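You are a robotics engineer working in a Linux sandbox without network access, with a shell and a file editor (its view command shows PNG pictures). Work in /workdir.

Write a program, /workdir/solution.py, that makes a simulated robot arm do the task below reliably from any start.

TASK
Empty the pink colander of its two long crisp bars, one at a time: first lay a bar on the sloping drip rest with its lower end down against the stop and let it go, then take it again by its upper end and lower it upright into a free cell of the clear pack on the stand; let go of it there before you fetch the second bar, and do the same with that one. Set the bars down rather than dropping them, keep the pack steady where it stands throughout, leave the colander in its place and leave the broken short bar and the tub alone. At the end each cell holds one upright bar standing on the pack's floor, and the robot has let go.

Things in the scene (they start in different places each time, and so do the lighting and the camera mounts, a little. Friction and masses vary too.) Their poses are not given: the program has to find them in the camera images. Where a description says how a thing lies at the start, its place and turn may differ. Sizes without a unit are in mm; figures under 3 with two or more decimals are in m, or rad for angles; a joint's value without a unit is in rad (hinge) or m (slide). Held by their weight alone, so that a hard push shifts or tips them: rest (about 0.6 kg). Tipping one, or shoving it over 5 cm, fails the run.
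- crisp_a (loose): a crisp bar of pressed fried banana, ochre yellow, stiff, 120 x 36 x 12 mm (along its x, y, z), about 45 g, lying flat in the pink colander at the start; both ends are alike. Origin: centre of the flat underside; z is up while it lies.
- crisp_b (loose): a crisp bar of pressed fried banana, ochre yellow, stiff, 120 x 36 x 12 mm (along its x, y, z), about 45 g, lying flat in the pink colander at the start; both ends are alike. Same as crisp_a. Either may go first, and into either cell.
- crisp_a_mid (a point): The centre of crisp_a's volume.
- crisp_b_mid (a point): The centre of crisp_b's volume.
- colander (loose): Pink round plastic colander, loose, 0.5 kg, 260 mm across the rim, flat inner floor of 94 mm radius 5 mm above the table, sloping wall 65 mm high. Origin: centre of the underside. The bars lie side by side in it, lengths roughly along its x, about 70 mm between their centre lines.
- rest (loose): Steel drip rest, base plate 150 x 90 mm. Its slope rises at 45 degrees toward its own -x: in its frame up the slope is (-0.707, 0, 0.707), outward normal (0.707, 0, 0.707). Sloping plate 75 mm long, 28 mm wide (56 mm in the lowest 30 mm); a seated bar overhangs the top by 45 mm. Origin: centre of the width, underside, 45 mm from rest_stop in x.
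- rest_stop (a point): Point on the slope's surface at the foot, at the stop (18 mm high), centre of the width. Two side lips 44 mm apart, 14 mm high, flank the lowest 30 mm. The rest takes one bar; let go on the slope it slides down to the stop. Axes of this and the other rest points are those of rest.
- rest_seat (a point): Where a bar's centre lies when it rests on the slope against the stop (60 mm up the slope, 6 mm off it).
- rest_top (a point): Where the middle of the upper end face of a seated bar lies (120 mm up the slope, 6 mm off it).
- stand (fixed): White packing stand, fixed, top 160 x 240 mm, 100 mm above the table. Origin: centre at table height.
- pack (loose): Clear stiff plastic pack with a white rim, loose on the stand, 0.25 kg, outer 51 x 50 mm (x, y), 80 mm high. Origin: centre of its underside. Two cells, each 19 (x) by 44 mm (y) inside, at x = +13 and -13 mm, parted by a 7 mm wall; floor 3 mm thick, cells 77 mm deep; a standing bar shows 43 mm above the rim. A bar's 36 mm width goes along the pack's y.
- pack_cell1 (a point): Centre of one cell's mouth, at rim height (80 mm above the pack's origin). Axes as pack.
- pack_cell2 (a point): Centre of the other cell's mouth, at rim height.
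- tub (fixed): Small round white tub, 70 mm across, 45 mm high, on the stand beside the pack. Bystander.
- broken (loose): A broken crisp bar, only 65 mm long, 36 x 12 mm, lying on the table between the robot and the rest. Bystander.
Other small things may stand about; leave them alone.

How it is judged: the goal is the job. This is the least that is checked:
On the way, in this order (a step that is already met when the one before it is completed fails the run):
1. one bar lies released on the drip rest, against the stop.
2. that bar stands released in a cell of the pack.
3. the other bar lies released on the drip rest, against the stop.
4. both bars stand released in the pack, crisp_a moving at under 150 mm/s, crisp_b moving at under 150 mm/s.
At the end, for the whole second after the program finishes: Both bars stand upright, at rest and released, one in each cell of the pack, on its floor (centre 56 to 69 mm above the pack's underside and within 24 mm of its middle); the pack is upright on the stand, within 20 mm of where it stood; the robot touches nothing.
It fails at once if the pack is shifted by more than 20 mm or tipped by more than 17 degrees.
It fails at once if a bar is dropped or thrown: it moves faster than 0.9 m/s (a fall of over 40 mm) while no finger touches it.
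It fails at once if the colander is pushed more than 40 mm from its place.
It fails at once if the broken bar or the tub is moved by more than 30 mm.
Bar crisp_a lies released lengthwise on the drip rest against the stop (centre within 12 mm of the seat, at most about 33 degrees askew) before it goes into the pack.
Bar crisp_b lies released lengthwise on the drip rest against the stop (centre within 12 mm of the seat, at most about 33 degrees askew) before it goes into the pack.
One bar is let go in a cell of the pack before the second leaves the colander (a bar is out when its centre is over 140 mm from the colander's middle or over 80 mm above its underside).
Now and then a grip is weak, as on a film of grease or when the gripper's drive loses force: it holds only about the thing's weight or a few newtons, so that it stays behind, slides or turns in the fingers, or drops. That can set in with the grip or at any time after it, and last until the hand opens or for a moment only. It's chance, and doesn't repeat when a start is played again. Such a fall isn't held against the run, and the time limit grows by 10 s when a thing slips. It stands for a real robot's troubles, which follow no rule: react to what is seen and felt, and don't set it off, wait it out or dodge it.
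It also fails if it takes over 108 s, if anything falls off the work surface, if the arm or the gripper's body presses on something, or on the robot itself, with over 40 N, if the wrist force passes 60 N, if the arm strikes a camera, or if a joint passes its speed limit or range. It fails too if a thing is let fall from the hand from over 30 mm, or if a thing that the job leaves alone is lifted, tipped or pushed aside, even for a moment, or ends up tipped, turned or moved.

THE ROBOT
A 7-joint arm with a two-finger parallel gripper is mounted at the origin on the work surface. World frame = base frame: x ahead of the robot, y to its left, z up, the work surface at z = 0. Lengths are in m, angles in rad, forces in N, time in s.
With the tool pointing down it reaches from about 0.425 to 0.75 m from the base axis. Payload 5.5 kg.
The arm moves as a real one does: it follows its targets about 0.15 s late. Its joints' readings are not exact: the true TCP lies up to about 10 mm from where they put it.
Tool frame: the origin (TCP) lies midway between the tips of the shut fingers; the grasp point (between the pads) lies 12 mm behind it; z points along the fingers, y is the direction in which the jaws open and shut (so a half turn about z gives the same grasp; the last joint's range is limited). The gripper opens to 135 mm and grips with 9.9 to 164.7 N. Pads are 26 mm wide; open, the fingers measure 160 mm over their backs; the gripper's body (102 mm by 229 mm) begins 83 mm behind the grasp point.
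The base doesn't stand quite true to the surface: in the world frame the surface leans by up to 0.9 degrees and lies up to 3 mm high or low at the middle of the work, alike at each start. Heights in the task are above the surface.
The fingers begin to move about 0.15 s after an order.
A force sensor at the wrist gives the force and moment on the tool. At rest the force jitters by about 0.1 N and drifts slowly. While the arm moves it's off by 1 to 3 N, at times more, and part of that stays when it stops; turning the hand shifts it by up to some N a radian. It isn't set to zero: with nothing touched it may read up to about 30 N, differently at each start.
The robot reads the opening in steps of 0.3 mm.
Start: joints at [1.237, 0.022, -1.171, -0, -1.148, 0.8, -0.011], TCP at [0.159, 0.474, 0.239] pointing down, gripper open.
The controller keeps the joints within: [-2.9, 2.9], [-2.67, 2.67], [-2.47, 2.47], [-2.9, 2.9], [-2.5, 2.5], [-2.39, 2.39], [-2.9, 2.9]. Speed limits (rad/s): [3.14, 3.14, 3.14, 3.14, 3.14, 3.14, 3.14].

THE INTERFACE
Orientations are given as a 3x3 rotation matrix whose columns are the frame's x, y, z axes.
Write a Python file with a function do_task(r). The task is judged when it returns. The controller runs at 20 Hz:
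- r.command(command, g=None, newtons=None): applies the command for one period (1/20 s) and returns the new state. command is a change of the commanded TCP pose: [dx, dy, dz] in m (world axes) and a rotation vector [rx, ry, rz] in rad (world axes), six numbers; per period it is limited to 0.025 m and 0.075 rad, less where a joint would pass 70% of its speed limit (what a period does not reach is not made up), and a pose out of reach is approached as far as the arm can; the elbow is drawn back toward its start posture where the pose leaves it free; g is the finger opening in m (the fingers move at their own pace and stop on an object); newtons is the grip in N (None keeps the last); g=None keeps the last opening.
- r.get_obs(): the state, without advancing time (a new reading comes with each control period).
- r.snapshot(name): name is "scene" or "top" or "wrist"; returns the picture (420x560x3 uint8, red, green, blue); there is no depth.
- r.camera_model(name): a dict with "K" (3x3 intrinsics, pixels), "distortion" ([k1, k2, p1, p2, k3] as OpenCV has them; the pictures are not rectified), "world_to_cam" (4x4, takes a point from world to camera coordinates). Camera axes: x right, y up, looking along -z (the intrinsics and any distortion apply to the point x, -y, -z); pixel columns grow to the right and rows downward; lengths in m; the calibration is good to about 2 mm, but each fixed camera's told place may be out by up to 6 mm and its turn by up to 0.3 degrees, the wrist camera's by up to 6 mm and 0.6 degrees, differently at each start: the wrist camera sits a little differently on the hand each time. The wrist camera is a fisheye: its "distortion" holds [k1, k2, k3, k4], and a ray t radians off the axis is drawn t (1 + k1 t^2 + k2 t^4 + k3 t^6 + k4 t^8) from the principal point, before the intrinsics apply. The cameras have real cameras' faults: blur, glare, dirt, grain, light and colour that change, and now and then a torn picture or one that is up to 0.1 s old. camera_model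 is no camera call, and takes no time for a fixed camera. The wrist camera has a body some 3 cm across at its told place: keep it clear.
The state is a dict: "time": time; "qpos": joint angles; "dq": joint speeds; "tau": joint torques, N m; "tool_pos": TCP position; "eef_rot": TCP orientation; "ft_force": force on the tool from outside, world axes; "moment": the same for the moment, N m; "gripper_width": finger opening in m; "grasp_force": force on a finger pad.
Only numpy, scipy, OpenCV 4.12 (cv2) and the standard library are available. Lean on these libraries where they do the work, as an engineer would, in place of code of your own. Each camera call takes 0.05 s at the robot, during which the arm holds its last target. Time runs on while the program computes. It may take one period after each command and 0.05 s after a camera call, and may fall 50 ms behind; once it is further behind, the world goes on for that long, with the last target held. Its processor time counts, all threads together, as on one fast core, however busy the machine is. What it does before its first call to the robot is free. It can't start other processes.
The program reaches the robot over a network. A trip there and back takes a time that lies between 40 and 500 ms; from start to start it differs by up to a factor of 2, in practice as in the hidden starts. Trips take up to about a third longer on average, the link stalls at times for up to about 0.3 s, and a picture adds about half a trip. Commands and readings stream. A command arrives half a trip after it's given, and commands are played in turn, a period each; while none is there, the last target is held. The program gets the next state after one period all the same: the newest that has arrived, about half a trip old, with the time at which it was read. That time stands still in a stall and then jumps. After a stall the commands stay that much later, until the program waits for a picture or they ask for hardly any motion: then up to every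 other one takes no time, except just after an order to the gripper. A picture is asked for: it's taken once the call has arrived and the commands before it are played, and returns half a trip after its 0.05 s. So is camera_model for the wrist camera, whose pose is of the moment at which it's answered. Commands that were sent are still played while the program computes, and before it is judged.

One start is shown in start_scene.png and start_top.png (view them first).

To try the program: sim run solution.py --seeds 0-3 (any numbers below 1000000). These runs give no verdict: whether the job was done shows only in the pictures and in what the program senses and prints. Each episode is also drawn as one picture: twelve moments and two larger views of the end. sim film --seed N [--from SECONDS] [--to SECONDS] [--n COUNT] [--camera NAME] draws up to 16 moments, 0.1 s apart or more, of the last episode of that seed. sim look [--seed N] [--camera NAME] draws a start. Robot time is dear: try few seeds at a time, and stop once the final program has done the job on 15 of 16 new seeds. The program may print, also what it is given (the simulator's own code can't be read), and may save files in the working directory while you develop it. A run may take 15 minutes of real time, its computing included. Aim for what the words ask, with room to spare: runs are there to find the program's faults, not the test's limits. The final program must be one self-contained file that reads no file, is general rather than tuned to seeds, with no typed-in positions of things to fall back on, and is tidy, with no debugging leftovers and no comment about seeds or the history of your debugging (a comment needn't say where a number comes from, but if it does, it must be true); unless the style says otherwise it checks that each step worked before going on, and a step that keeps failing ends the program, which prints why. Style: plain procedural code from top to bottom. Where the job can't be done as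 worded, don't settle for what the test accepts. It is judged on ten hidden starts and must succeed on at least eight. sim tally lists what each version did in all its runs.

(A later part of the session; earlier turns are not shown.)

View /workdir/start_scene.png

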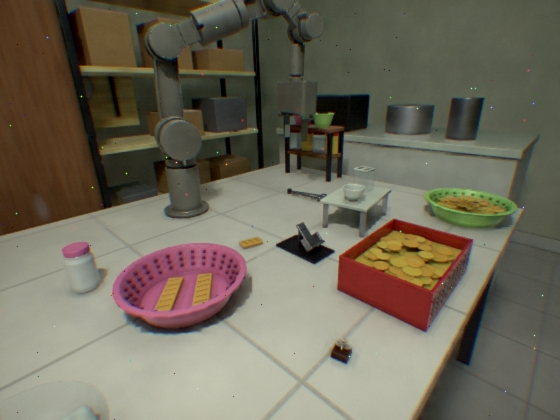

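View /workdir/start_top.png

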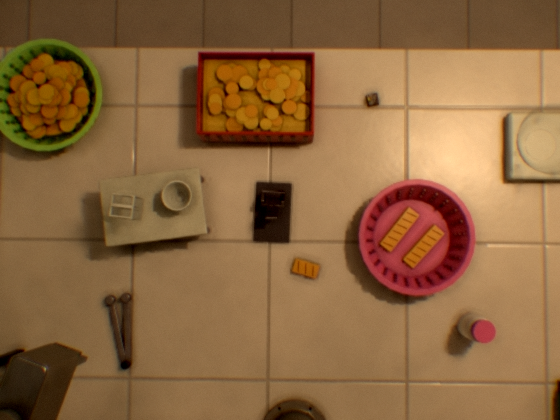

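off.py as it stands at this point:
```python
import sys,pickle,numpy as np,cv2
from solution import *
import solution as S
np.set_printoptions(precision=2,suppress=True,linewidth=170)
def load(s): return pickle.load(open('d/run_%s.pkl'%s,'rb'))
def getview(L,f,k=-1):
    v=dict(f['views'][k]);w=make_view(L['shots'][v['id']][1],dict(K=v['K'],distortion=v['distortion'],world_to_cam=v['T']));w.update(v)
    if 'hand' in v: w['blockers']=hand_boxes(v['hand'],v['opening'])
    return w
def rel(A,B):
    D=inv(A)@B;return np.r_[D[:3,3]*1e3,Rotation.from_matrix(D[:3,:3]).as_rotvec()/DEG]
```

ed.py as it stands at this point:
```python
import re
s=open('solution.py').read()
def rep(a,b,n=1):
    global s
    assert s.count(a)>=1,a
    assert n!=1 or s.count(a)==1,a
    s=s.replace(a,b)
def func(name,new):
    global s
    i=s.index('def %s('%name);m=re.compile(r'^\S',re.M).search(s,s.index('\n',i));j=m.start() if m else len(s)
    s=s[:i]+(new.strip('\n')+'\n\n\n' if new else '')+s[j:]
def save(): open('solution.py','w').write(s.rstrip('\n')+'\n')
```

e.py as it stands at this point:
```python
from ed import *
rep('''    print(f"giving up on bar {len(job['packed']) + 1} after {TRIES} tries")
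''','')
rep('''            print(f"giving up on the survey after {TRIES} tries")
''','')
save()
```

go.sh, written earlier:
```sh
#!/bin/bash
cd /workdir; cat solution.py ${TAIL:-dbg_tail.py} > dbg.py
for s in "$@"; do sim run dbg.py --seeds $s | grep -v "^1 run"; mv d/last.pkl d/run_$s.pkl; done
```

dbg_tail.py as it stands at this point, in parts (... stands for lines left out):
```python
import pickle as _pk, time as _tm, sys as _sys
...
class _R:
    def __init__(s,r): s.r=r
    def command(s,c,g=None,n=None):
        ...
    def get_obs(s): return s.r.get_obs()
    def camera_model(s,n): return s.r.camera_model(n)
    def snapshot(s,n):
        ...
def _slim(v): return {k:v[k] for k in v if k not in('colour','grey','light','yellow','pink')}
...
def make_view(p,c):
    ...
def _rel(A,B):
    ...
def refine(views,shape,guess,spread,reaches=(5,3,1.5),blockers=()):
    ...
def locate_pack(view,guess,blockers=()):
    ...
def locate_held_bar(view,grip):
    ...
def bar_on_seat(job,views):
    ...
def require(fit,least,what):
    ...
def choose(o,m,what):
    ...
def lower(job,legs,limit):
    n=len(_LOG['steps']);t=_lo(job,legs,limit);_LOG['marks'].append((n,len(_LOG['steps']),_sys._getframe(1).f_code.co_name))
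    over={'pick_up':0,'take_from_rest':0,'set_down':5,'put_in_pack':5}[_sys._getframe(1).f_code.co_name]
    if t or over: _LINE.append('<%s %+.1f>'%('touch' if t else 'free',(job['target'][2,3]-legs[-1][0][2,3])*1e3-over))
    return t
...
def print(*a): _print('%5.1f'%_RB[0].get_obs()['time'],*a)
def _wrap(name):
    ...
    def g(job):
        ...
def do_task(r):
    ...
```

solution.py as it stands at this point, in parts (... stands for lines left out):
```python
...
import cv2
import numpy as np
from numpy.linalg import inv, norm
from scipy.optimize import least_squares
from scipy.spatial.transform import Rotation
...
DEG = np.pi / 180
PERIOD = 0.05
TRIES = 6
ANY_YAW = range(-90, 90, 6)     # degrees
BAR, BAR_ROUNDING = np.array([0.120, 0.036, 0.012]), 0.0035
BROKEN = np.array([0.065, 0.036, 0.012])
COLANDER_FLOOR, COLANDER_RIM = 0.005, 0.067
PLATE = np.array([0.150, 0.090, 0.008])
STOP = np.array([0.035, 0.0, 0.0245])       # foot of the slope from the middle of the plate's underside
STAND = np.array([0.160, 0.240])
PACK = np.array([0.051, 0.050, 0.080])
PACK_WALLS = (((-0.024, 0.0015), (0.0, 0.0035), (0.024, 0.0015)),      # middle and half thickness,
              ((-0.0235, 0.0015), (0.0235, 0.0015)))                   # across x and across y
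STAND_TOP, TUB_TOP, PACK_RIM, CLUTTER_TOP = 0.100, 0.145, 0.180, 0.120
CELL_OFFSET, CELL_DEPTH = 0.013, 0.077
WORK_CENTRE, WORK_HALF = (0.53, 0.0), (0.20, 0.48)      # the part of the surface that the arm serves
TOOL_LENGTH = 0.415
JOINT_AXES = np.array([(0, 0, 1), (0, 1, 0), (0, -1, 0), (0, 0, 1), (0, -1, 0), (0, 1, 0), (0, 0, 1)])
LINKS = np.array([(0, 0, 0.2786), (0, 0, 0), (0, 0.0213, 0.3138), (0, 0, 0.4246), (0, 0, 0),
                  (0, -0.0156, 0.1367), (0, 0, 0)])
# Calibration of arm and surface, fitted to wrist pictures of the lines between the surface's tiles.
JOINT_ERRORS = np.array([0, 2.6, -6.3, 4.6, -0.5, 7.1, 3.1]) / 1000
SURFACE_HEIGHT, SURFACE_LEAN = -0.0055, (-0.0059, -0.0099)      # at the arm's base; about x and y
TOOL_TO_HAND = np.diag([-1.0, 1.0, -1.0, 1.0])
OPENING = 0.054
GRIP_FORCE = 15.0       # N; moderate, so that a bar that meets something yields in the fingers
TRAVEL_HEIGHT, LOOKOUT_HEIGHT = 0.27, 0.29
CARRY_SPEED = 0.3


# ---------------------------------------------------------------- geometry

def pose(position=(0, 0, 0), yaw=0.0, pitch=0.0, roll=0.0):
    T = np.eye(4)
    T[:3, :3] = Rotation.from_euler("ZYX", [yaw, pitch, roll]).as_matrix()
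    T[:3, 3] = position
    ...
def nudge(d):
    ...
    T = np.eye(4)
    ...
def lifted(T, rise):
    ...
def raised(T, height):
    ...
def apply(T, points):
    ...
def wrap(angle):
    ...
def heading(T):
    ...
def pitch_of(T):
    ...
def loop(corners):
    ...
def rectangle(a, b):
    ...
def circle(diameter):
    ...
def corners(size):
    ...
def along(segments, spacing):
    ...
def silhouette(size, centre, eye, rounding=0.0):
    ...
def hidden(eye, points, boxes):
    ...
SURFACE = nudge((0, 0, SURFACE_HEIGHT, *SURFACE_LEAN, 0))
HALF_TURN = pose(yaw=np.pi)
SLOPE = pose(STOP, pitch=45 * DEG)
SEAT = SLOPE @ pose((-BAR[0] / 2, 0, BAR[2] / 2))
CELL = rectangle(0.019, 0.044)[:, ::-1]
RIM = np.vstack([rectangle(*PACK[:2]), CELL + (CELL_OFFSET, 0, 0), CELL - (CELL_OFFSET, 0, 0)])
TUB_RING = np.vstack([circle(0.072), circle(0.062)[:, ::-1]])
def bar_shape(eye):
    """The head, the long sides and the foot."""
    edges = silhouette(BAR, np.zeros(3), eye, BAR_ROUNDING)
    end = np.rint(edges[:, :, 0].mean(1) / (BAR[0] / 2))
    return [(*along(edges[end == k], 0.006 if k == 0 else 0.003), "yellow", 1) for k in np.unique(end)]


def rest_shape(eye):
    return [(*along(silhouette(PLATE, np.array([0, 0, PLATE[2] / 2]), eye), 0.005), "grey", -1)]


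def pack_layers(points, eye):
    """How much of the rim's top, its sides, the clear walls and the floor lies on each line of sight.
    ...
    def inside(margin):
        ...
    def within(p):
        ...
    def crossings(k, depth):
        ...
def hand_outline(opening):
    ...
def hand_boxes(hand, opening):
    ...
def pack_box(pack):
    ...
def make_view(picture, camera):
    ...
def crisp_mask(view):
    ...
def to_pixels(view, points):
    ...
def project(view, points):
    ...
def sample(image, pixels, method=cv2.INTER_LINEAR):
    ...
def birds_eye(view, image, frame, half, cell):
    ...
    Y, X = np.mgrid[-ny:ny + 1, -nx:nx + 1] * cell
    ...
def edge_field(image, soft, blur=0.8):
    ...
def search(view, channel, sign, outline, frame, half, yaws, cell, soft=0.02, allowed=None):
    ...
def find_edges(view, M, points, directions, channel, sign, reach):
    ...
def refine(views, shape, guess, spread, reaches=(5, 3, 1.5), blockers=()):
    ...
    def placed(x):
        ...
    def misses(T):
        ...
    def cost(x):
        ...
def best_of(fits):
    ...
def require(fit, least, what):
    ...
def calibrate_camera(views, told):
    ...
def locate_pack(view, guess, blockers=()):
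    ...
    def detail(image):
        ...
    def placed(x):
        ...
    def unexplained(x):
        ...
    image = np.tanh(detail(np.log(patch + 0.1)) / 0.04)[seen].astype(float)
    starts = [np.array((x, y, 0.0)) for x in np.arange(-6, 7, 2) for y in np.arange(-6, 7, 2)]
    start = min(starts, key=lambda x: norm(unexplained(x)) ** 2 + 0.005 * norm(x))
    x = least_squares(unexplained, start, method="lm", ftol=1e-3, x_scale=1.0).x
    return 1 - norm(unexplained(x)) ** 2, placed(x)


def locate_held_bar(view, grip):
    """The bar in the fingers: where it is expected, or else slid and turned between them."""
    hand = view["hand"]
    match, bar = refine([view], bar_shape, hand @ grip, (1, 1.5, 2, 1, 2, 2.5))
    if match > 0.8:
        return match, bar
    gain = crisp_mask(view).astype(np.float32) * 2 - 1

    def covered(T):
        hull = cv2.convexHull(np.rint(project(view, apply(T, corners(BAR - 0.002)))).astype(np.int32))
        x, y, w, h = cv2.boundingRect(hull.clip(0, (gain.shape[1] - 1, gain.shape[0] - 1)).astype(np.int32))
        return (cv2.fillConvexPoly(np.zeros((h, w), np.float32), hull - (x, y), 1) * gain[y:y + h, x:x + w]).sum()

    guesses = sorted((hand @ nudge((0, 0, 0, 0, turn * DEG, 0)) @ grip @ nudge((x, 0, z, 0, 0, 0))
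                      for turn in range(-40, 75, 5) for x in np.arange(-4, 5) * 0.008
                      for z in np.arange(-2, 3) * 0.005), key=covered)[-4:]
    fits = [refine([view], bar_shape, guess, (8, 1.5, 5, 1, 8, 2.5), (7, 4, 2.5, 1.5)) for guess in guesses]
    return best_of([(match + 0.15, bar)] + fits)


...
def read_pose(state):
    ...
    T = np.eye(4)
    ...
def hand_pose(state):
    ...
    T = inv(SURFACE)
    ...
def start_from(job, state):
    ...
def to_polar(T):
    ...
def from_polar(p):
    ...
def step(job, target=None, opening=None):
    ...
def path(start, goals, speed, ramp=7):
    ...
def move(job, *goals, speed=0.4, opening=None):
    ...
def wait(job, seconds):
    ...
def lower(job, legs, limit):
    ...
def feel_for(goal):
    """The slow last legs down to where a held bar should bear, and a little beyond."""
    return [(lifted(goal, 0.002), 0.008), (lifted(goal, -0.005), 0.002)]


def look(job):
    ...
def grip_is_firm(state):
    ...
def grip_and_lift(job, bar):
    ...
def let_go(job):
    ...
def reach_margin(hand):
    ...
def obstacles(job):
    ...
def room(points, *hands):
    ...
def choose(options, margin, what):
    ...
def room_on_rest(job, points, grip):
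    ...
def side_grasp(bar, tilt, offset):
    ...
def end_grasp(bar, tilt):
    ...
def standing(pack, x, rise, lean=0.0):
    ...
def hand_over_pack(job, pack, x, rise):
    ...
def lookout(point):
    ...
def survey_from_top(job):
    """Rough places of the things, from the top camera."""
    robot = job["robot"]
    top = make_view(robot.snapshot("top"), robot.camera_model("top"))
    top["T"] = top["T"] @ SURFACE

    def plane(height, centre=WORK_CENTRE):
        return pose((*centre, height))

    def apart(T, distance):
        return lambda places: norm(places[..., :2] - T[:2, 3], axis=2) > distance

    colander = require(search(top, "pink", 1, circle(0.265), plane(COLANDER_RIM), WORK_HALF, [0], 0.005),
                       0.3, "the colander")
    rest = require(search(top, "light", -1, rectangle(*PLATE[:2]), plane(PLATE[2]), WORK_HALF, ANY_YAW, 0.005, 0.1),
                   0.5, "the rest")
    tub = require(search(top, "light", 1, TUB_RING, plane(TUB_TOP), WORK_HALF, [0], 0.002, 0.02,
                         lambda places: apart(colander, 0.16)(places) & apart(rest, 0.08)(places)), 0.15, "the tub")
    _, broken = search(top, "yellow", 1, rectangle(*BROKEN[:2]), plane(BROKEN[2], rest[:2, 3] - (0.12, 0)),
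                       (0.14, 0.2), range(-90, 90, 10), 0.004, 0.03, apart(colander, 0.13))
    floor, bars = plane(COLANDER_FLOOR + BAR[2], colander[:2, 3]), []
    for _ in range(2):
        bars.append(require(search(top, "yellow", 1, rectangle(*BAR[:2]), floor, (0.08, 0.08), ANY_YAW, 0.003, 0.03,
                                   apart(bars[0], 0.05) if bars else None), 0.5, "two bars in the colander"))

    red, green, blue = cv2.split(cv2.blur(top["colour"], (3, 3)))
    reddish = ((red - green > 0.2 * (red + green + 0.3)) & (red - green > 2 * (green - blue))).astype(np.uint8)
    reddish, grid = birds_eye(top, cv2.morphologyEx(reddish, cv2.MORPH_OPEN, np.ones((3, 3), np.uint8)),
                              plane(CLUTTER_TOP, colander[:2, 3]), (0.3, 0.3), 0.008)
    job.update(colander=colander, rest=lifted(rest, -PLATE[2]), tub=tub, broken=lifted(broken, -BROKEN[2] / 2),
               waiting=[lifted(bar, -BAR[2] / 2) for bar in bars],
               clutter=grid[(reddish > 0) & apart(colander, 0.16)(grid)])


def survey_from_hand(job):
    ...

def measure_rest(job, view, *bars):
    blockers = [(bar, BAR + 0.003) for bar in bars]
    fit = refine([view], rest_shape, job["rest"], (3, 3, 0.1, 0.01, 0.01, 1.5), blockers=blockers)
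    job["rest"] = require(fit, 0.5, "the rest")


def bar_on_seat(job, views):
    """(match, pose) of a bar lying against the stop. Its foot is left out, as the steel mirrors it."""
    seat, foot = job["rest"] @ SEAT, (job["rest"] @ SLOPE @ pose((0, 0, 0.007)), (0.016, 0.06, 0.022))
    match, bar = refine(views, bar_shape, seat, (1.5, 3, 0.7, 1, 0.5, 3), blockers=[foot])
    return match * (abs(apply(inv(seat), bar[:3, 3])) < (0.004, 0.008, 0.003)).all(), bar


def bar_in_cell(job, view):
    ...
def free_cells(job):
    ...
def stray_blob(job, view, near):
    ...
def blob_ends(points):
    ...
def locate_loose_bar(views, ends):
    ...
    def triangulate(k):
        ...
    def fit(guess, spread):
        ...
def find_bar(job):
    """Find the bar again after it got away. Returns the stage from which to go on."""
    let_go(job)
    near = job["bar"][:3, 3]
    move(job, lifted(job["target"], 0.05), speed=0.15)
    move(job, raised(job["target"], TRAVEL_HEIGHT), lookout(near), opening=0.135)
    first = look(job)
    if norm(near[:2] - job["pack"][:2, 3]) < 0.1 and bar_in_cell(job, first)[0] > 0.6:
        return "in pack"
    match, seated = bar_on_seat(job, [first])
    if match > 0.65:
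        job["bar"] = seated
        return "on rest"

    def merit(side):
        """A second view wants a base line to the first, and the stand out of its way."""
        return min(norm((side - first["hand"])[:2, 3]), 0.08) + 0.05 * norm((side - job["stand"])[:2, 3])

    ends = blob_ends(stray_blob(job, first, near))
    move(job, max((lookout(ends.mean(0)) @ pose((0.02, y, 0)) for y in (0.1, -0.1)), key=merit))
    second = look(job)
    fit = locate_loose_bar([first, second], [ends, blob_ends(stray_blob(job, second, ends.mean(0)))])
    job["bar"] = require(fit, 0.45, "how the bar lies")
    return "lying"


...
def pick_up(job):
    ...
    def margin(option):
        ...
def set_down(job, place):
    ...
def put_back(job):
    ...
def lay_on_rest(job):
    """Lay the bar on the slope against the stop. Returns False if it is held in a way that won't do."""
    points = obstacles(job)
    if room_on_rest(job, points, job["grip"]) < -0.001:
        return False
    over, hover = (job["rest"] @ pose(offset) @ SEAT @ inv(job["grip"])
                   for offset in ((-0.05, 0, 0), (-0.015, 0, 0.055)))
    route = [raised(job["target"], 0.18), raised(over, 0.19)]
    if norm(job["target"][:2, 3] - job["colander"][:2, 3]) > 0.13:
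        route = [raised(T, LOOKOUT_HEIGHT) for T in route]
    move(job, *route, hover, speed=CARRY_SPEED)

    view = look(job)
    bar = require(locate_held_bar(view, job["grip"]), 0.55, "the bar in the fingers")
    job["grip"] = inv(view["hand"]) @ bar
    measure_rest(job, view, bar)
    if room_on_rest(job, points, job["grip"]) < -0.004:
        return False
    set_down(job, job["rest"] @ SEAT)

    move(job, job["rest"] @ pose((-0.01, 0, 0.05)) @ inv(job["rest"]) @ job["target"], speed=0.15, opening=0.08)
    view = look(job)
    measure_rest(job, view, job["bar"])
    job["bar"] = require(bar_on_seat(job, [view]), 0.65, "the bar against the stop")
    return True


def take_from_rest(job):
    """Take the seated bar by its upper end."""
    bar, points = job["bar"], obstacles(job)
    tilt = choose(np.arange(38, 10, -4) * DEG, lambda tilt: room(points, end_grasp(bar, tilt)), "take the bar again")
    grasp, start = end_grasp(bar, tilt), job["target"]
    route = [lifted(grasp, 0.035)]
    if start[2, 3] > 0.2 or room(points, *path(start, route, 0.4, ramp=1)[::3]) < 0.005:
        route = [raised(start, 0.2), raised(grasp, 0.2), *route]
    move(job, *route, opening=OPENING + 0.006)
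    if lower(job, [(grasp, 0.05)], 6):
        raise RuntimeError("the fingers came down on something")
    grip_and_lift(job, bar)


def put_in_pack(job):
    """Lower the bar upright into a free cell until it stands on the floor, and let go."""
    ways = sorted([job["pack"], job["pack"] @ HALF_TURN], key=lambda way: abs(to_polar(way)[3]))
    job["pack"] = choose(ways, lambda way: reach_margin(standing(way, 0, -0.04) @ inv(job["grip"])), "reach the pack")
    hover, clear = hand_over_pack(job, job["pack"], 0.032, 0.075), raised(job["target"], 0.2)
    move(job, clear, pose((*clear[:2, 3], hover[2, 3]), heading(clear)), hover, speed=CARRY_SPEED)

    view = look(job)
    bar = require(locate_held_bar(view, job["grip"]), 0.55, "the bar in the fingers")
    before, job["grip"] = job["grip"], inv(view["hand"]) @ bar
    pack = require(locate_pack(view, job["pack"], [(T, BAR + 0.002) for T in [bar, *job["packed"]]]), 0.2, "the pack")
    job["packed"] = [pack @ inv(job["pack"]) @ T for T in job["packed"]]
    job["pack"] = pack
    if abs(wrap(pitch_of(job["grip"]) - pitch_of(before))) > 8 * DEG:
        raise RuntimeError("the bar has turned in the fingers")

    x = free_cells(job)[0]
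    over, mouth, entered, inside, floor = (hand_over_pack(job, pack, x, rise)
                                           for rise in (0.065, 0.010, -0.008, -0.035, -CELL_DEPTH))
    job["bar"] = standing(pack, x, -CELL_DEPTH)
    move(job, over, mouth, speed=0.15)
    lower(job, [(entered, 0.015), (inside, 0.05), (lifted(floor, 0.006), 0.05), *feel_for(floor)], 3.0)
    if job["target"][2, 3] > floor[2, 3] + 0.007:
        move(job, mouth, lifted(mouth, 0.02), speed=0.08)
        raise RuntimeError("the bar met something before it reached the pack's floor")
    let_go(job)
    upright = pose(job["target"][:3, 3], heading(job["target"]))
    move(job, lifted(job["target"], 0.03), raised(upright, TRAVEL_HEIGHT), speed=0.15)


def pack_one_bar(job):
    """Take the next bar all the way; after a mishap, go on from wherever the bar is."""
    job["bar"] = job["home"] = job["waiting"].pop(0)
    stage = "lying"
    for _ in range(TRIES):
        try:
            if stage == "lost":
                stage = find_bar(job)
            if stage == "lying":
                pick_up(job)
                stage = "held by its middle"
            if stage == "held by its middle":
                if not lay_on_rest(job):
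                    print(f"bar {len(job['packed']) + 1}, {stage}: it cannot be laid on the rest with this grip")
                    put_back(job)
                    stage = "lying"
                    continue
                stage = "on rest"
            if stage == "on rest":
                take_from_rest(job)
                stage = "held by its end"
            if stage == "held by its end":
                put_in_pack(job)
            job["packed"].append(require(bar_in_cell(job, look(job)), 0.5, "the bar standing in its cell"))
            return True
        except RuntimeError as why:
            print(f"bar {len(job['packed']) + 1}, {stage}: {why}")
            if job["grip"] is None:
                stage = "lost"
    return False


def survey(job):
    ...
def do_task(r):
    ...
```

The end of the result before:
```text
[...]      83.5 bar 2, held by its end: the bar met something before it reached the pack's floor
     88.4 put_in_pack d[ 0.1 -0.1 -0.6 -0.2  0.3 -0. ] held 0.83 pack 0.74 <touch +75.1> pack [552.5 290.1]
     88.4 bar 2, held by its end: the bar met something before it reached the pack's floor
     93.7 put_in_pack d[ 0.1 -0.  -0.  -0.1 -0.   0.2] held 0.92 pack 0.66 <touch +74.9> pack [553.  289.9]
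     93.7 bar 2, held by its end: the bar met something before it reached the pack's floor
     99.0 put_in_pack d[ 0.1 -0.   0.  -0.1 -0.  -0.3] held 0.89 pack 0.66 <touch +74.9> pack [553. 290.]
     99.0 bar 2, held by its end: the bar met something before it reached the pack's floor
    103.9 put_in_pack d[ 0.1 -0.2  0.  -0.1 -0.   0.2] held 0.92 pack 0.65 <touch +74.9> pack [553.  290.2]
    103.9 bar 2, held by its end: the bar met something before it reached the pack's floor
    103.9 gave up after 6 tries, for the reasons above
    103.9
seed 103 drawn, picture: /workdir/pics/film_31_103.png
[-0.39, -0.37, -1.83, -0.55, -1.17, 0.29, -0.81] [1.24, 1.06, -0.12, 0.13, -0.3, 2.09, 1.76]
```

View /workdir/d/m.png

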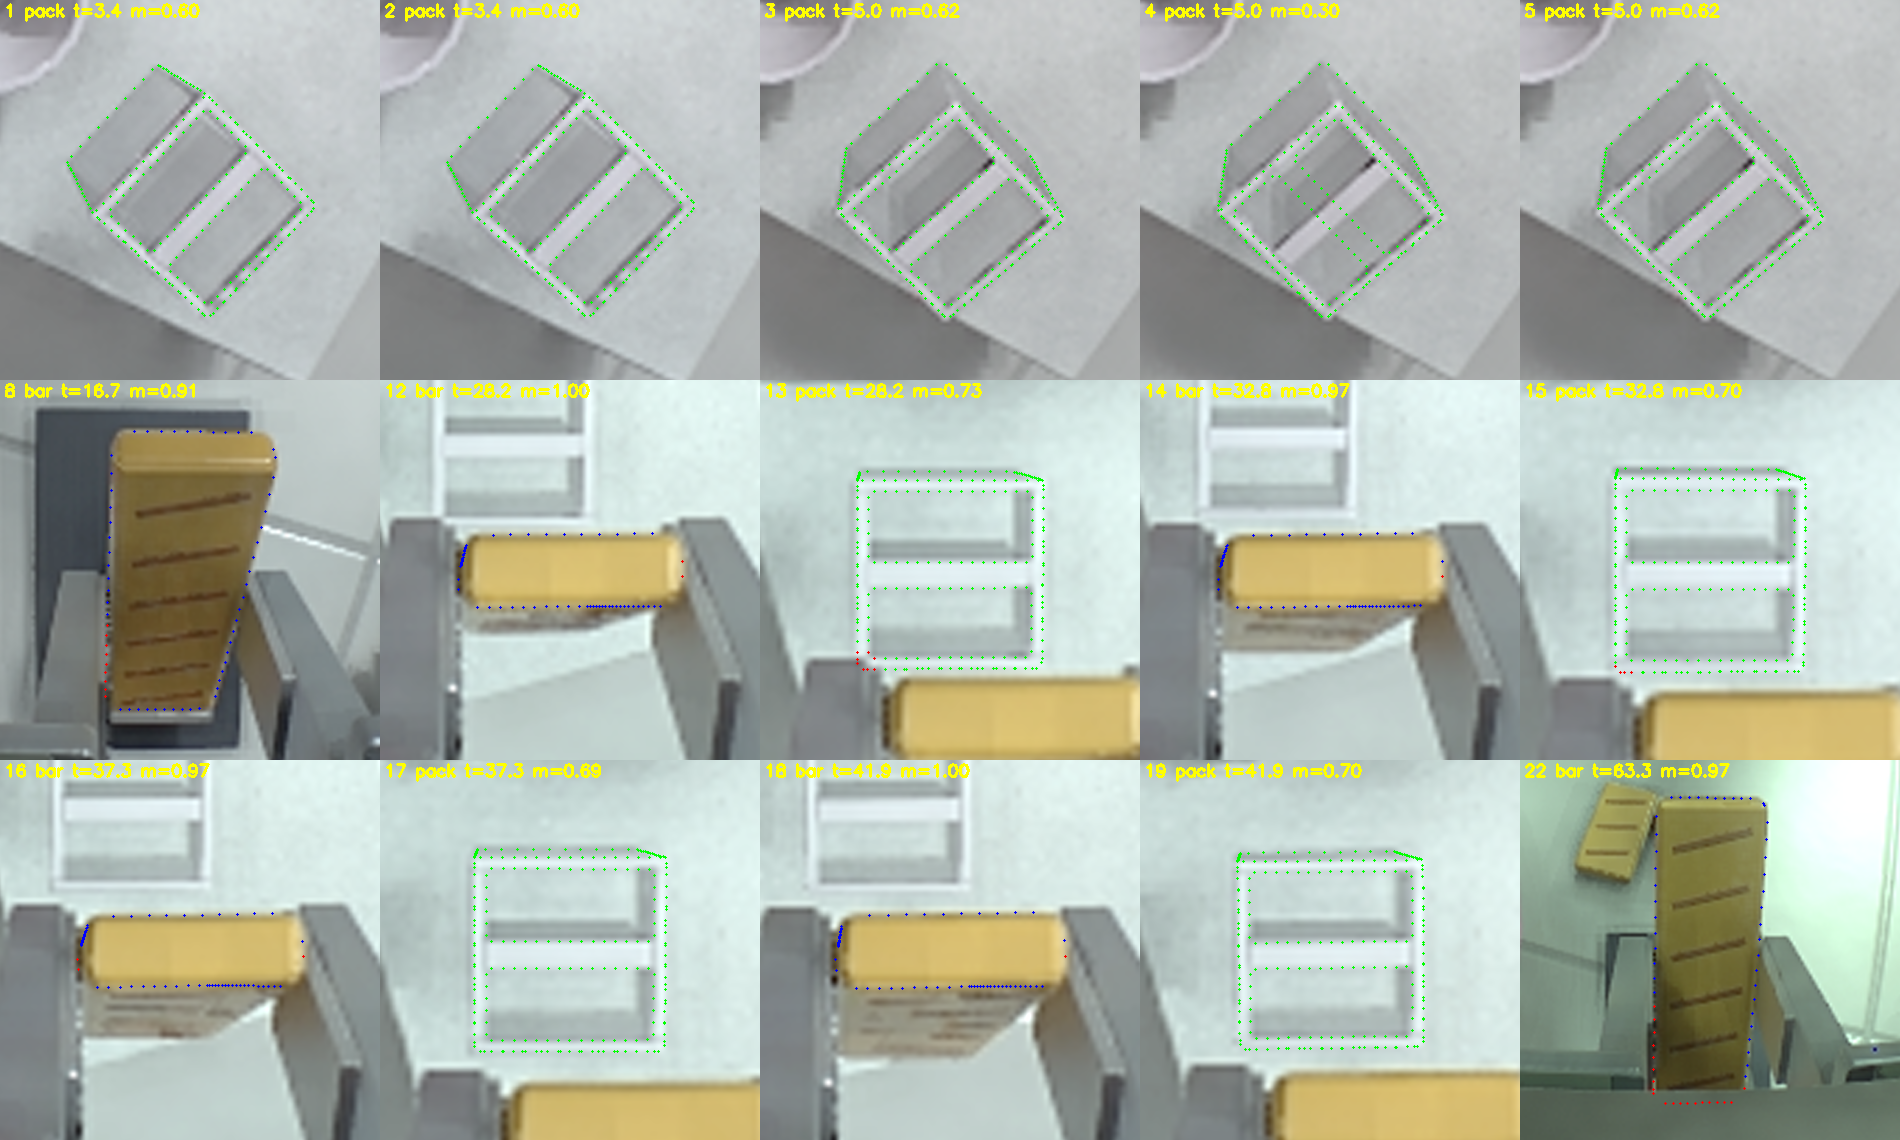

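```bash
cd /workdir && cat > t13.py <<'X'
from off import *
L=load(103);job=dict(L['job']);job['packed']=[];job['waiting']=[]
f=[f for f in L['fits'] if f['by']=='bar_on_seat'][0];bar=f['T']
pts=obstacles(job)
print('tub',job['tub'][:3,3],'stand',job['stand'][:3,3],heading(job['stand'])/DEG,'col',job['colander'][:3,3])
for t in range(42,8,-4):
    h=end_grasp(bar,t*DEG);r=[room(p[None],h) for p in pts];k=np.argmin(r)
    print(t,'room %.1f reach %.1f'%(room(pts,h)*1e3,reach_margin(h)*1e3),pts[k]*1e3,apply(inv(h),pts[k])*1e3)
import glob,os
ims=[]
for s in (103,7,12,13,26,1,9,11,19,10,5):
    L=load(s);T=[f['t'] for f in L['fits'] if f['by']=='pack']
    fs=[f for f in L['fits'] if f['by']=='locate_held_bar' and f['t'] in T and f['spread'][0]==1]
    if s==103: fs=[fs[i] for i in (0,3,4,6)]
    for f in fs[:4 if s==103 else 2]:
        v=getview(L,f);eye=apply(inv(f['guess']),inv(v['T'])[:3,3]);c=project(v,f['guess'][:3,3])
        M=np.array([[3,0,120-3*c[0]],[0,3,120-3*c[1]]])
        a=cv2.warpAffine(np.clip(v['colour'][...,::-1]*170,0,255).astype(np.uint8),M,(240,240),flags=cv2.INTER_CUBIC)
        cv2.putText(a,'%d z%.0f'%(s,eye[2]*1e3),(3,14),0,.5,(0,0,255),2);ims.append(a)
while len(ims)%8: ims.append(ims[0]*0)
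cv2.imwrite('d/m.png',np.vstack([np.hstack(ims[i:i+8]) for i in range(0,len(ims),8)]))
X
python3 t13.py
```

View /workdir/d/m.png

```text
tub [0.53 0.21 0.14] stand [0.53 0.29 0.1 ] -2.0 col [ 0.53 -0.17  0.07]
42 room -22.2 reach -22.2 [ 258. -461.  120.] [-254.5  -415.38  267.3 ]
38 room -5.2 reach 4.4 [458.  67. 120.] [-5.68 34.81 36.97]
34 room -3.8 reach 31.7 [458.  67. 120.] [-8.24 34.81 36.49]
30 room -1.2 reach 59.3 [458.  67. 120.] [-10.77  34.81  35.82]
26 room 1.2 reach 83.9 [458.  67. 120.] [-13.24  34.81  34.98]
22 room 2.9 reach 97.9 [458.  75. 120.] [-13.57  42.48  33.09]
18 room 4.6 reach 111.9 [458.  75. 120.] [-15.85  42.48  32.06]
14 room 6.5 reach 125.8 [458.  75. 120.] [-18.05  42.48  30.87]
10 room 5.6 reach 139.8 [498.  67. 120.] [15.44 23.53 23.43]
```

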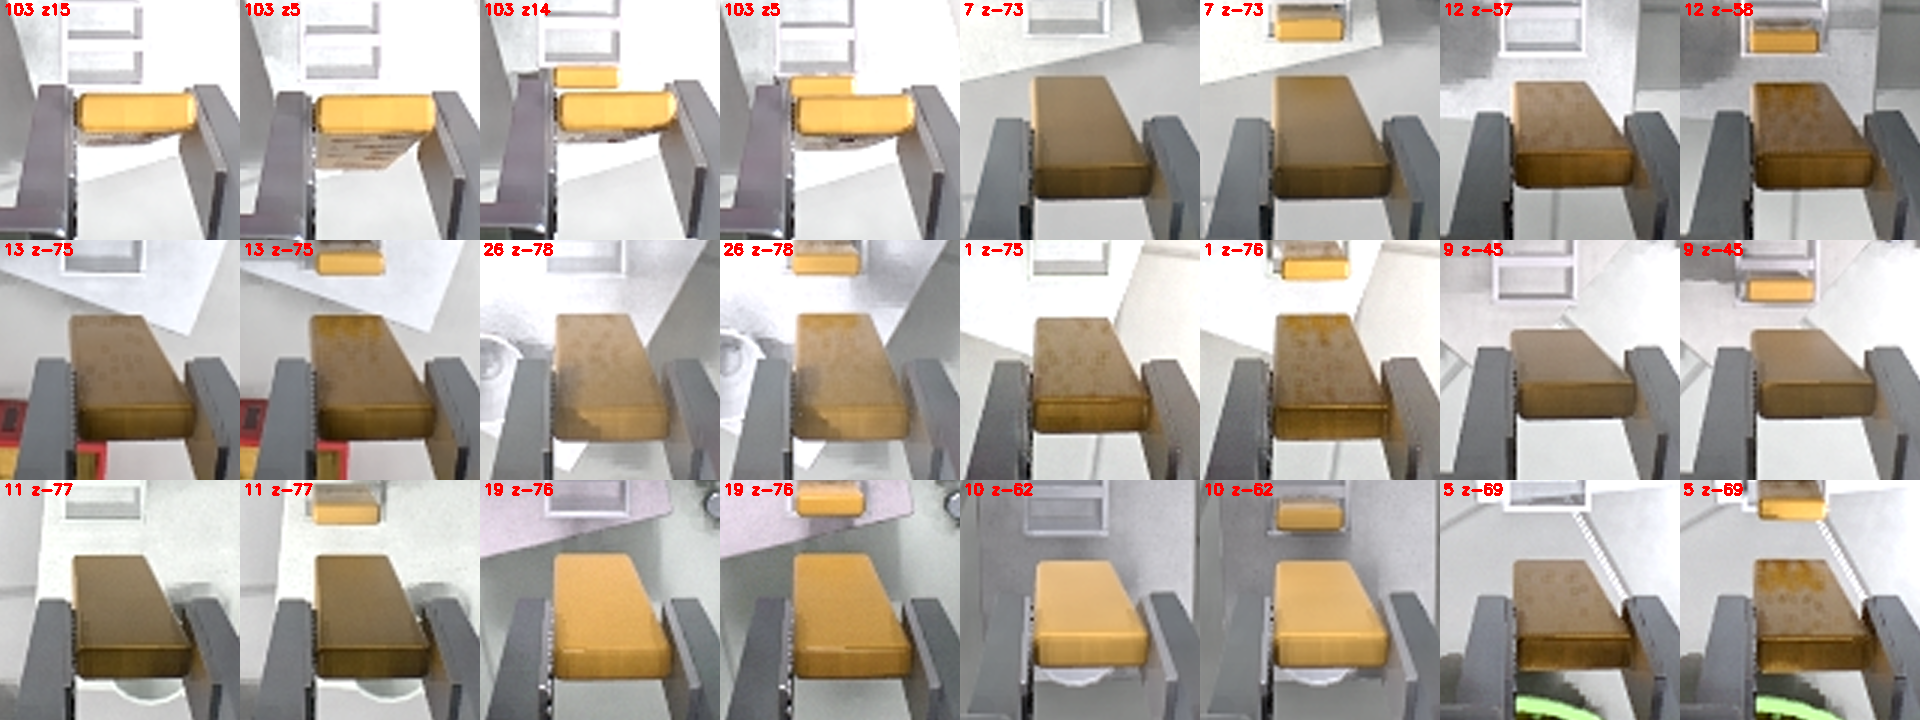

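```bash
cd /workdir && cat > t14.py <<'X'
from off import *
ims=[]
for s in (103,7,12,13,26,1,9,11,19,10,5,8):
    L=load(s);im=L['shots'][0][1];v=make_view(im,dict(K=0,distortion=0,world_to_cam=0))
    red,green,blue=cv2.split(cv2.blur(v['colour'],(3,3)))
    m=((red-green>0.2*(red+green+0.3))&(red-green>2*(green-blue))).astype(np.uint8)
    m=cv2.morphologyEx(m,cv2.MORPH_OPEN,np.ones((3,3),np.uint8))
    a=im[...,::-1].copy();a[m>0]=(255,0,0);cv2.putText(a,str(s),(5,25),0,.8,(0,255,255),2);ims.append(cv2.resize(a,None,fx=.85,fy=.85))
    c=L['job']['clutter'];print(s,len(c),'min dist to rest %.0f'%(1e3*norm(c[:,:2]-L['job']['rest'][:2,3],axis=1).min(initial=9)), L['job']['rest'][:2,3]*1e3, L['job']['broken'][:2,3]*1e3)
cv2.imwrite('d/m.png',np.vstack([np.hstack(ims[i:i+4]) for i in range(0,len(ims),4)]))
X
python3 t14.py
```

View /workdir/d/m.png

```text
103 130 min dist to rest 3 [517.11  49.87] [392. -20.]
7 42 min dist to rest 152 [579.95  71.73] [439.   9.]
12 34 min dist to rest 551 [503.29  65.02] [424. -38.]
13 83 min dist to rest 146 [578.57 -69.12] [432.   2.]
26 138 min dist to rest 26 [560.54  23.48] [398. -56.]
1 80 min dist to rest 103 [613.58 -68.91] [418.  40.]
9 66 min dist to rest 242 [477.59 100.46] [404. -48.]
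11 53 min dist to rest 247 [ 553.02 -121.1 ] [396. -64.]
19 28 min dist to rest 459 [495.75  29.61] [ 356. -117.]
10 106 min dist to rest 5 [514.89 -43.11] [411.  67.]
5 60 min dist to rest 14 [549.55 -32.65] [393. -11.]
8 98 min dist to rest 219 [534.25 -27.85] [395.  10.]
```

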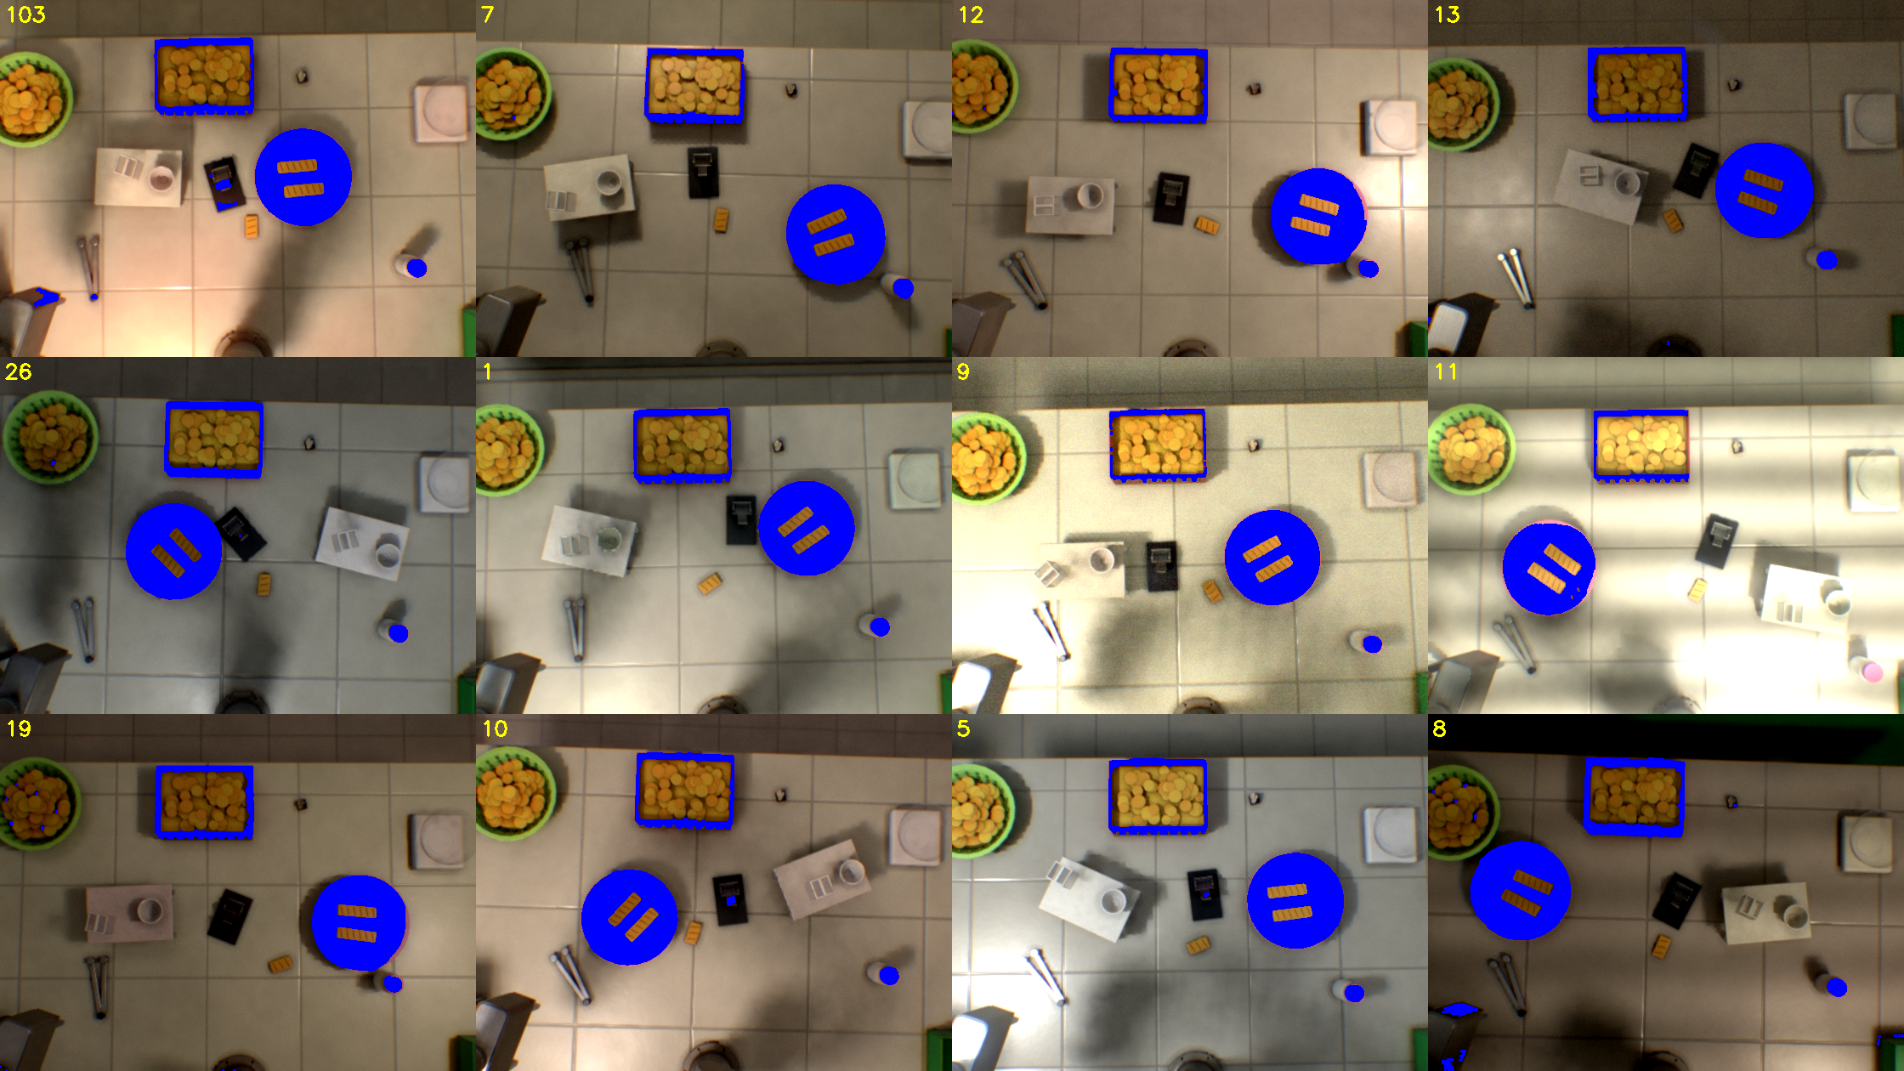

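```bash
cd /workdir && cat > t15.py <<'X'
from off import *
def shp(ch):
    def f(eye):
        edges = silhouette(BAR, np.zeros(3), eye, BAR_ROUNDING)
        end = np.rint(edges[:, :, 0].mean(1) / (BAR[0] / 2))
        return [(*along(edges[end == k], 0.006 if k == 0 else 0.003), *(("yellow", 1) if k<0 else ch)) for k in np.unique(end)]
    return f
for s in (103,7,12,13,26,1,9,11,19,10,5):
    L=load(s);T=[f['t'] for f in L['fits'] if f['by']=='pack']
    fs=[f for f in L['fits'] if f['by']=='locate_held_bar' and f['t'] in T and f['spread'][0]==1]
    g0=None
    for n,f in enumerate(fs):
        v=getview(L,f);v['blue']=v['colour'][...,2].copy();g=f['guess']
        if s==103:
            if n in (0,4): g0=inv(v['hand'])@g
            g=v['hand']@g0
        out='%d %.0f z%.0f'%(s,f['t'],apply(inv(g),inv(v['T'])[:3,3])[2]*1e3)
        for ch in (("yellow",1),("grey",-1),("blue",-1)):
            m,B=refine([v],shp(ch),g,(1,1.5,2,1,2,2.5))
            out+='   %s %.2f foot %s'%(ch[0],m,apply(inv(g)@B,(.06,0,0))*1e3)
        print(out)
X
python3 t15.py
```

```text
103 28 z15   yellow 1.00 foot [59.96  0.94 -3.94]   grey 1.00 foot [60.02  0.09  2.87]   blue 1.00 foot [60.03  0.09  2.85]
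103 33 z15   yellow 1.00 foot [59.97  0.54 -5.23]   grey 0.91 foot [59.59  0.44  6.83]   blue 0.91 foot [59.62  0.48  6.81]
103 37 z15   yellow 1.00 foot [59.97  0.56 -5.57]   grey 0.73 foot [60.01 -0.01  0.77]   blue 0.70 foot [60.03 -0.32  0.81]
103 42 z15   yellow 1.00 foot [59.93  1.24 -6.68]   grey 0.81 foot [59.8  -1.92 -2.14]   blue 0.93 foot [59.77 -1.88 -2.28]
103 76 z14   yellow 0.97 foot [59.99  1.15 -4.67]   grey 0.94 foot [59.96  0.1   1.69]   blue 0.94 foot [59.99  0.14  1.68]
103 80 z14   yellow 0.98 foot [59.99  1.12 -4.65]   grey 0.94 foot [59.89  0.14  1.8 ]   blue 1.00 foot [60.03  0.09  1.78]
103 86 z14   yellow 0.83 foot [59.97  0.96 -5.54]   grey 0.83 foot [59.95 -0.05  2.79]   blue 0.82 foot [59.96 -0.08  2.78]
103 91 z14   yellow 0.80 foot [59.92  1.42 -5.51]   grey 0.82 foot [59.96 -0.09  2.91]   blue 0.83 foot [59.96 -0.07  2.9 ]
103 96 z14   yellow 0.80 foot [59.97  1.13 -5.48]   grey 0.82 foot [59.94 -0.09  2.92]   blue 0.82 foot [59.94 -0.14  2.91]
103 101 z14   yellow 0.83 foot [59.9   1.14 -5.47]   grey 0.83 foot [59.94 -0.1   2.92]   blue 0.83 foot [59.95 -0.09  2.91]
7 29 z-73   yellow 0.80 foot [60.04 -1.83  1.43]   grey 0.86 foot [59.99  0.11  1.86]   blue 0.90 foot [59.97 -0.07  1.85]
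7 60 z-73   yellow 0.87 foot [60.05 -1.03  1.63]   grey 0.83 foot [60.05  0.77  1.81]   blue 0.90 foot [60.21  0.5   1.84]
12 30 z-57   yellow 0.99 foot [60.08 -0.73  0.85]   grey 0.91 foot [60.    0.44  0.92]   blue 0.94 foot [59.99  0.34  0.9 ]
12 60 z-58   yellow 0.91 foot [60.01 -0.88  1.64]   grey 0.88 foot [59.93  0.18  1.66]   blue 0.91 foot [59.93  0.17  1.66]
13 29 z-75   yellow 0.95 foot [60.02 -1.55  1.76]   grey 0.99 foot [60.2  -1.78  1.95]   blue 1.00 foot [60.21 -1.79  1.96]
13 57 z-75   yellow 0.90 foot [60.02 -0.99  1.92]   grey 0.99 foot [60.22 -1.68  2.01]   blue 1.00 foot [60.24 -1.65  2.03]
26 42 z-78   yellow 0.96 foot [59.96  0.24  1.48]   grey 0.93 foot [59.8   0.64  1.49]   blue 0.95 foot [59.79  0.62  1.49]
26 70 z-78   yellow 0.97 foot [60.07  0.7   1.55]   grey 0.86 foot [59.89  0.94  1.46]   blue 0.90 foot [60.02  0.86  1.51]
1 33 z-75   yellow 0.94 foot [60.04 -0.46  2.59]   grey 0.93 foot [60.19 -0.78  2.79]   blue 0.93 foot [60.14 -0.7   2.77]
1 62 z-76   yellow 0.86 foot [60.02 -0.47  1.7 ]   grey 0.92 foot [60.05 -0.31  1.45]   blue 0.92 foot [60.06 -0.29  1.49]
9 29 z-45   yellow 0.91 foot [60.   -1.1   1.37]   grey 0.93 foot [59.98 -1.18  1.56]   blue 0.93 foot [59.99 -1.18  1.55]
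9 58 z-45   yellow 0.94 foot [60.03 -1.04  1.55]   grey 0.93 foot [59.94 -1.1   1.58]   blue 0.93 foot [59.95 -1.09  1.59]
11 30 z-77   yellow 0.91 foot [60.02 -1.49  1.42]   grey 0.90 foot [60.06 -0.74  1.76]   blue 0.94 foot [60.06 -0.8   1.75]
11 60 z-77   yellow 0.89 foot [60.02 -0.21  1.56]   grey 0.94 foot [60.09  0.66  1.72]   blue 0.94 foot [60.09  0.63  1.71]
19 30 z-76   yellow 1.00 foot [60.29 -0.13  1.86]   grey 0.90 foot [59.98  1.71 -1.06]   blue 0.88 foot [60.14  1.37 -0.76]
19 59 z-76   yellow 0.93 foot [60.19  0.43  1.58]   grey 0.91 foot [60.02  1.57 -1.02]   blue 0.95 foot [60.18  1.41 -0.65]
10 56 z-62   yellow 1.00 foot [60.34  0.28  1.05]   grey 0.86 foot [59.94  2.85 -1.35]   blue 0.92 foot [60.1  -3.19 -1.05]
10 86 z-62   yellow 1.00 foot [60.34  0.04  1.12]   grey 0.83 foot [59.9   2.62 -1.31]   blue 0.91 foot [60.22 -3.42 -0.88]
10 116 z-62   yellow 1.00 foot [60.32  0.46  1.28]   grey 0.64 foot [59.78  2.64  2.41]   blue 0.72 foot [59.96  2.07  2.65]
5 41 z-69   yellow 0.97 foot [60.04 -0.58  2.52]   grey 0.97 foot [60.31 -0.67  2.62]   blue 0.97 foot [60.32 -0.66  2.62]
5 72 z-69   yellow 0.93 foot [60.08 -0.46  2.35]   grey 0.97 foot [60.31 -0.52  2.38]   blue 0.97 foot [60.32 -0.49  2.41]
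```

```bash
cd /workdir && cat > e.py <<'X'
from ed import *
rep('''def rest_shape(eye):''','''def held_bar_shape(eye):
    """Seen from the head's end at a grazing angle, the faces are not yellow but only darker than the stand."""
    parts = bar_shape(eye)
    if abs(eye[2]) < -0.14 * eye[0]:
        parts[1:] = [(points, directions, "grey", -1) for points, directions, _, _ in parts[1:]]
    return parts


def rest_shape(eye):''')
rep('''refine([view], bar_shape, hand @ grip,''','''refine([view], held_bar_shape, hand @ grip,''')
rep('''refine([view], bar_shape, guess, (8, 1.5''','''refine([view], held_bar_shape, guess, (8, 1.5''')
rep('''    red, green, blue = cv2.split(cv2.blur(top["colour"], (3, 3)))
''','''    # Other reddish things count as obstacles, but not what the steel rest mirrors.
    red, green, blue = cv2.split(cv2.blur(top["colour"], (3, 3)))
''')
rep('''apart(colander, 0.16)(grid)])''','''apart(colander, 0.16)(grid) & apart(rest, 0.11)(grid)])''')
rep('''(lifted(goal, -0.005), 0.002)]''','''(lifted(goal, -0.010), 0.002)]''')
rep('''    hover, clear = hand_over_pack(job, job["pack"], 0.032, 0.075), raised(job["target"], 0.2)
''','''    eye = inv(job["mount"] @ job["grip"])[:3, 3]
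    beyond = np.interp(eye[2], (-0.045, 0.015), (0.032, 0.068))     # so that the bar does not hide the pack
    hover, clear = hand_over_pack(job, job["pack"], beyond, 0.075), raised(job["target"], 0.2)
''')
rep('''    x = free_cells(job)[0]
''','''    x = free_cells(job)[0] + AIM_SHIFTS[job["misses"]]
''')
rep('''        move(job, mouth, lifted(mouth, 0.02), speed=0.08)
''','''        job["misses"] += 1
        move(job, mouth, lifted(mouth, 0.02), speed=0.08)
''')
rep('''    stage = "lying"
    for _ in range(TRIES):''','''    stage, job["misses"] = "lying", 0
    for _ in range(TRIES):''')
rep('''CARRY_SPEED = 0.3
''','''CARRY_SPEED = 0.3
AIM_SHIFTS = (0, 0, 0.0025, -0.0025, 0.005, -0.005)     # across a cell, by the number of misses so far
''')
save()
X
python3 e.py; sed -i "s/'set_down':5,'put_in_pack':5/'set_down':10,'put_in_pack':10/" dbg_tail.py; awk 'length>120{print FILENAME": "FNR": "length}' solution.py
(cat dbg_tail.py; cat <<'X'
_c2=choose;_TI=[14,22]
def choose(o,m,what):
    return _c2([_TI.pop(0)*DEG] if what=='take the bar again' and _TI else o,m,what)
X
) > low_tail.py; TAIL=low_tail.py ./go.sh 103; ./go.sh 100
```

```text
seed 103: ran (72.36 s, 1.29 s of it while the program computed)
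  peaks (forces smoothed over 0.04 s; joint_speed as a share of its limit): {'wrist_N': 13.24, 'joint_speed': 0.53}
  printed:
      0.5 survey_from_top colander 0.90 rest 0.93 tub 0.41 two bars 0.93 two bars 0.93
      6.9 survey_from_hand fingers 0.96 pack 0.62 rest 0.99 rest [517.6  50.1] 16 pack [557.4 302.4]
     13.2 pick_up [room 10 tilt 22 off 15] bar 1.00
     21.6 lay_on_rest d[ 0.2 -0.  -0.1 -0.   0.1 -0.4] held 0.92 rest 1.00 <touch +0.7> rest 1.00 seat[ 0.5  0.8 -0.   0.4] rest[518.1  48.5] bar agai 1.00
     25.5 take_from_rest [room 28 tilt 14]
     38.2 put_in_pack d[ 0.   0.2  1.7 -0.1 -0.4 -0.2] held 1.00 pack 0.69 <touch -0.3> pack [556.8 301.8]
     46.7 pick_up bar stan 1.00 [room 12 tilt 22 off 15] bar 1.00
     54.2 lay_on_rest d[ 0.1 -0.  -0.3 -0.   0.  -0.6] held 0.95 rest 0.85 <touch +1.5> rest 1.00 seat[ 0.3  0.  -0.   0.4] rest[517.6  49.7] bar agai 1.00
     58.2 take_from_rest [room 29 tilt 22]
     70.4 put_in_pack d[ 0.  -0.3  1.6  0.  -0.6 -0.5] held 0.90 pack 0.42 <touch -0.3> pack [556.6 301.7]
     70.9 both bars stand in the pack
     70.9 bar stan 1.00
seed 103 drawn, picture: /workdir/pics/film_32_103.png
seed 100: ran (76.89 s, 1.28 s of it while the program computed)
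  peaks (forces smoothed over 0.04 s; joint_speed as a share of its limit): {'wrist_N': 21.21, 'joint_speed': 0.52}
  printed:
      0.6 survey_from_top colander 0.89 rest 0.95 tub 0.66 two bars 0.94 two bars 0.94
      8.8 survey_from_hand fingers 0.94 pack 0.67 rest 1.00 rest [583.   52.3] 12 pack [ 494.5 -143.4]
     15.5 pick_up [room 12 tilt 22 off 0] bar 1.00
     23.4 lay_on_rest d[ 0.1  0.6 -0.1  0.1 -0.3  0.1] held 0.99 rest 1.00 <touch -0.0> rest 1.00 seat[ 0.2 -0.4  0.1  0.2] rest[583.3  52.1] bar agai 1.00
     27.9 take_from_rest [room 28 tilt 38]
     38.7 put_in_pack d[0.1 0.3 1.4 0.1 0.2 0.4] held 0.98 pack 0.71 <touch -0.8> pack [ 493.5 -144.3]
     46.9 pick_up bar stan 1.00 [room 12 tilt 22 off 0] bar 1.00
     59.7 lay_on_rest d[ 0.2  0.5  0.2  0.  -0.3  0. ] held 0.97 rest 1.00 <touch -9.8> rest 1.00 seat[0.8 0.  0.1 0.2] rest[582.7  51.4] bar agai 1.00
     64.1 take_from_rest [room 28 tilt 38]
     75.0 put_in_pack d[0.2 0.4 1.7 0.1 0.3 0.3] held 0.99 pack 0.75 <touch -0.9> pack [ 493.5 -144.3]
     75.5 both bars stand in the pack
     75.5 bar stan 1.00
seed 100 drawn, picture: /workdir/pics/film_33_100.png
```

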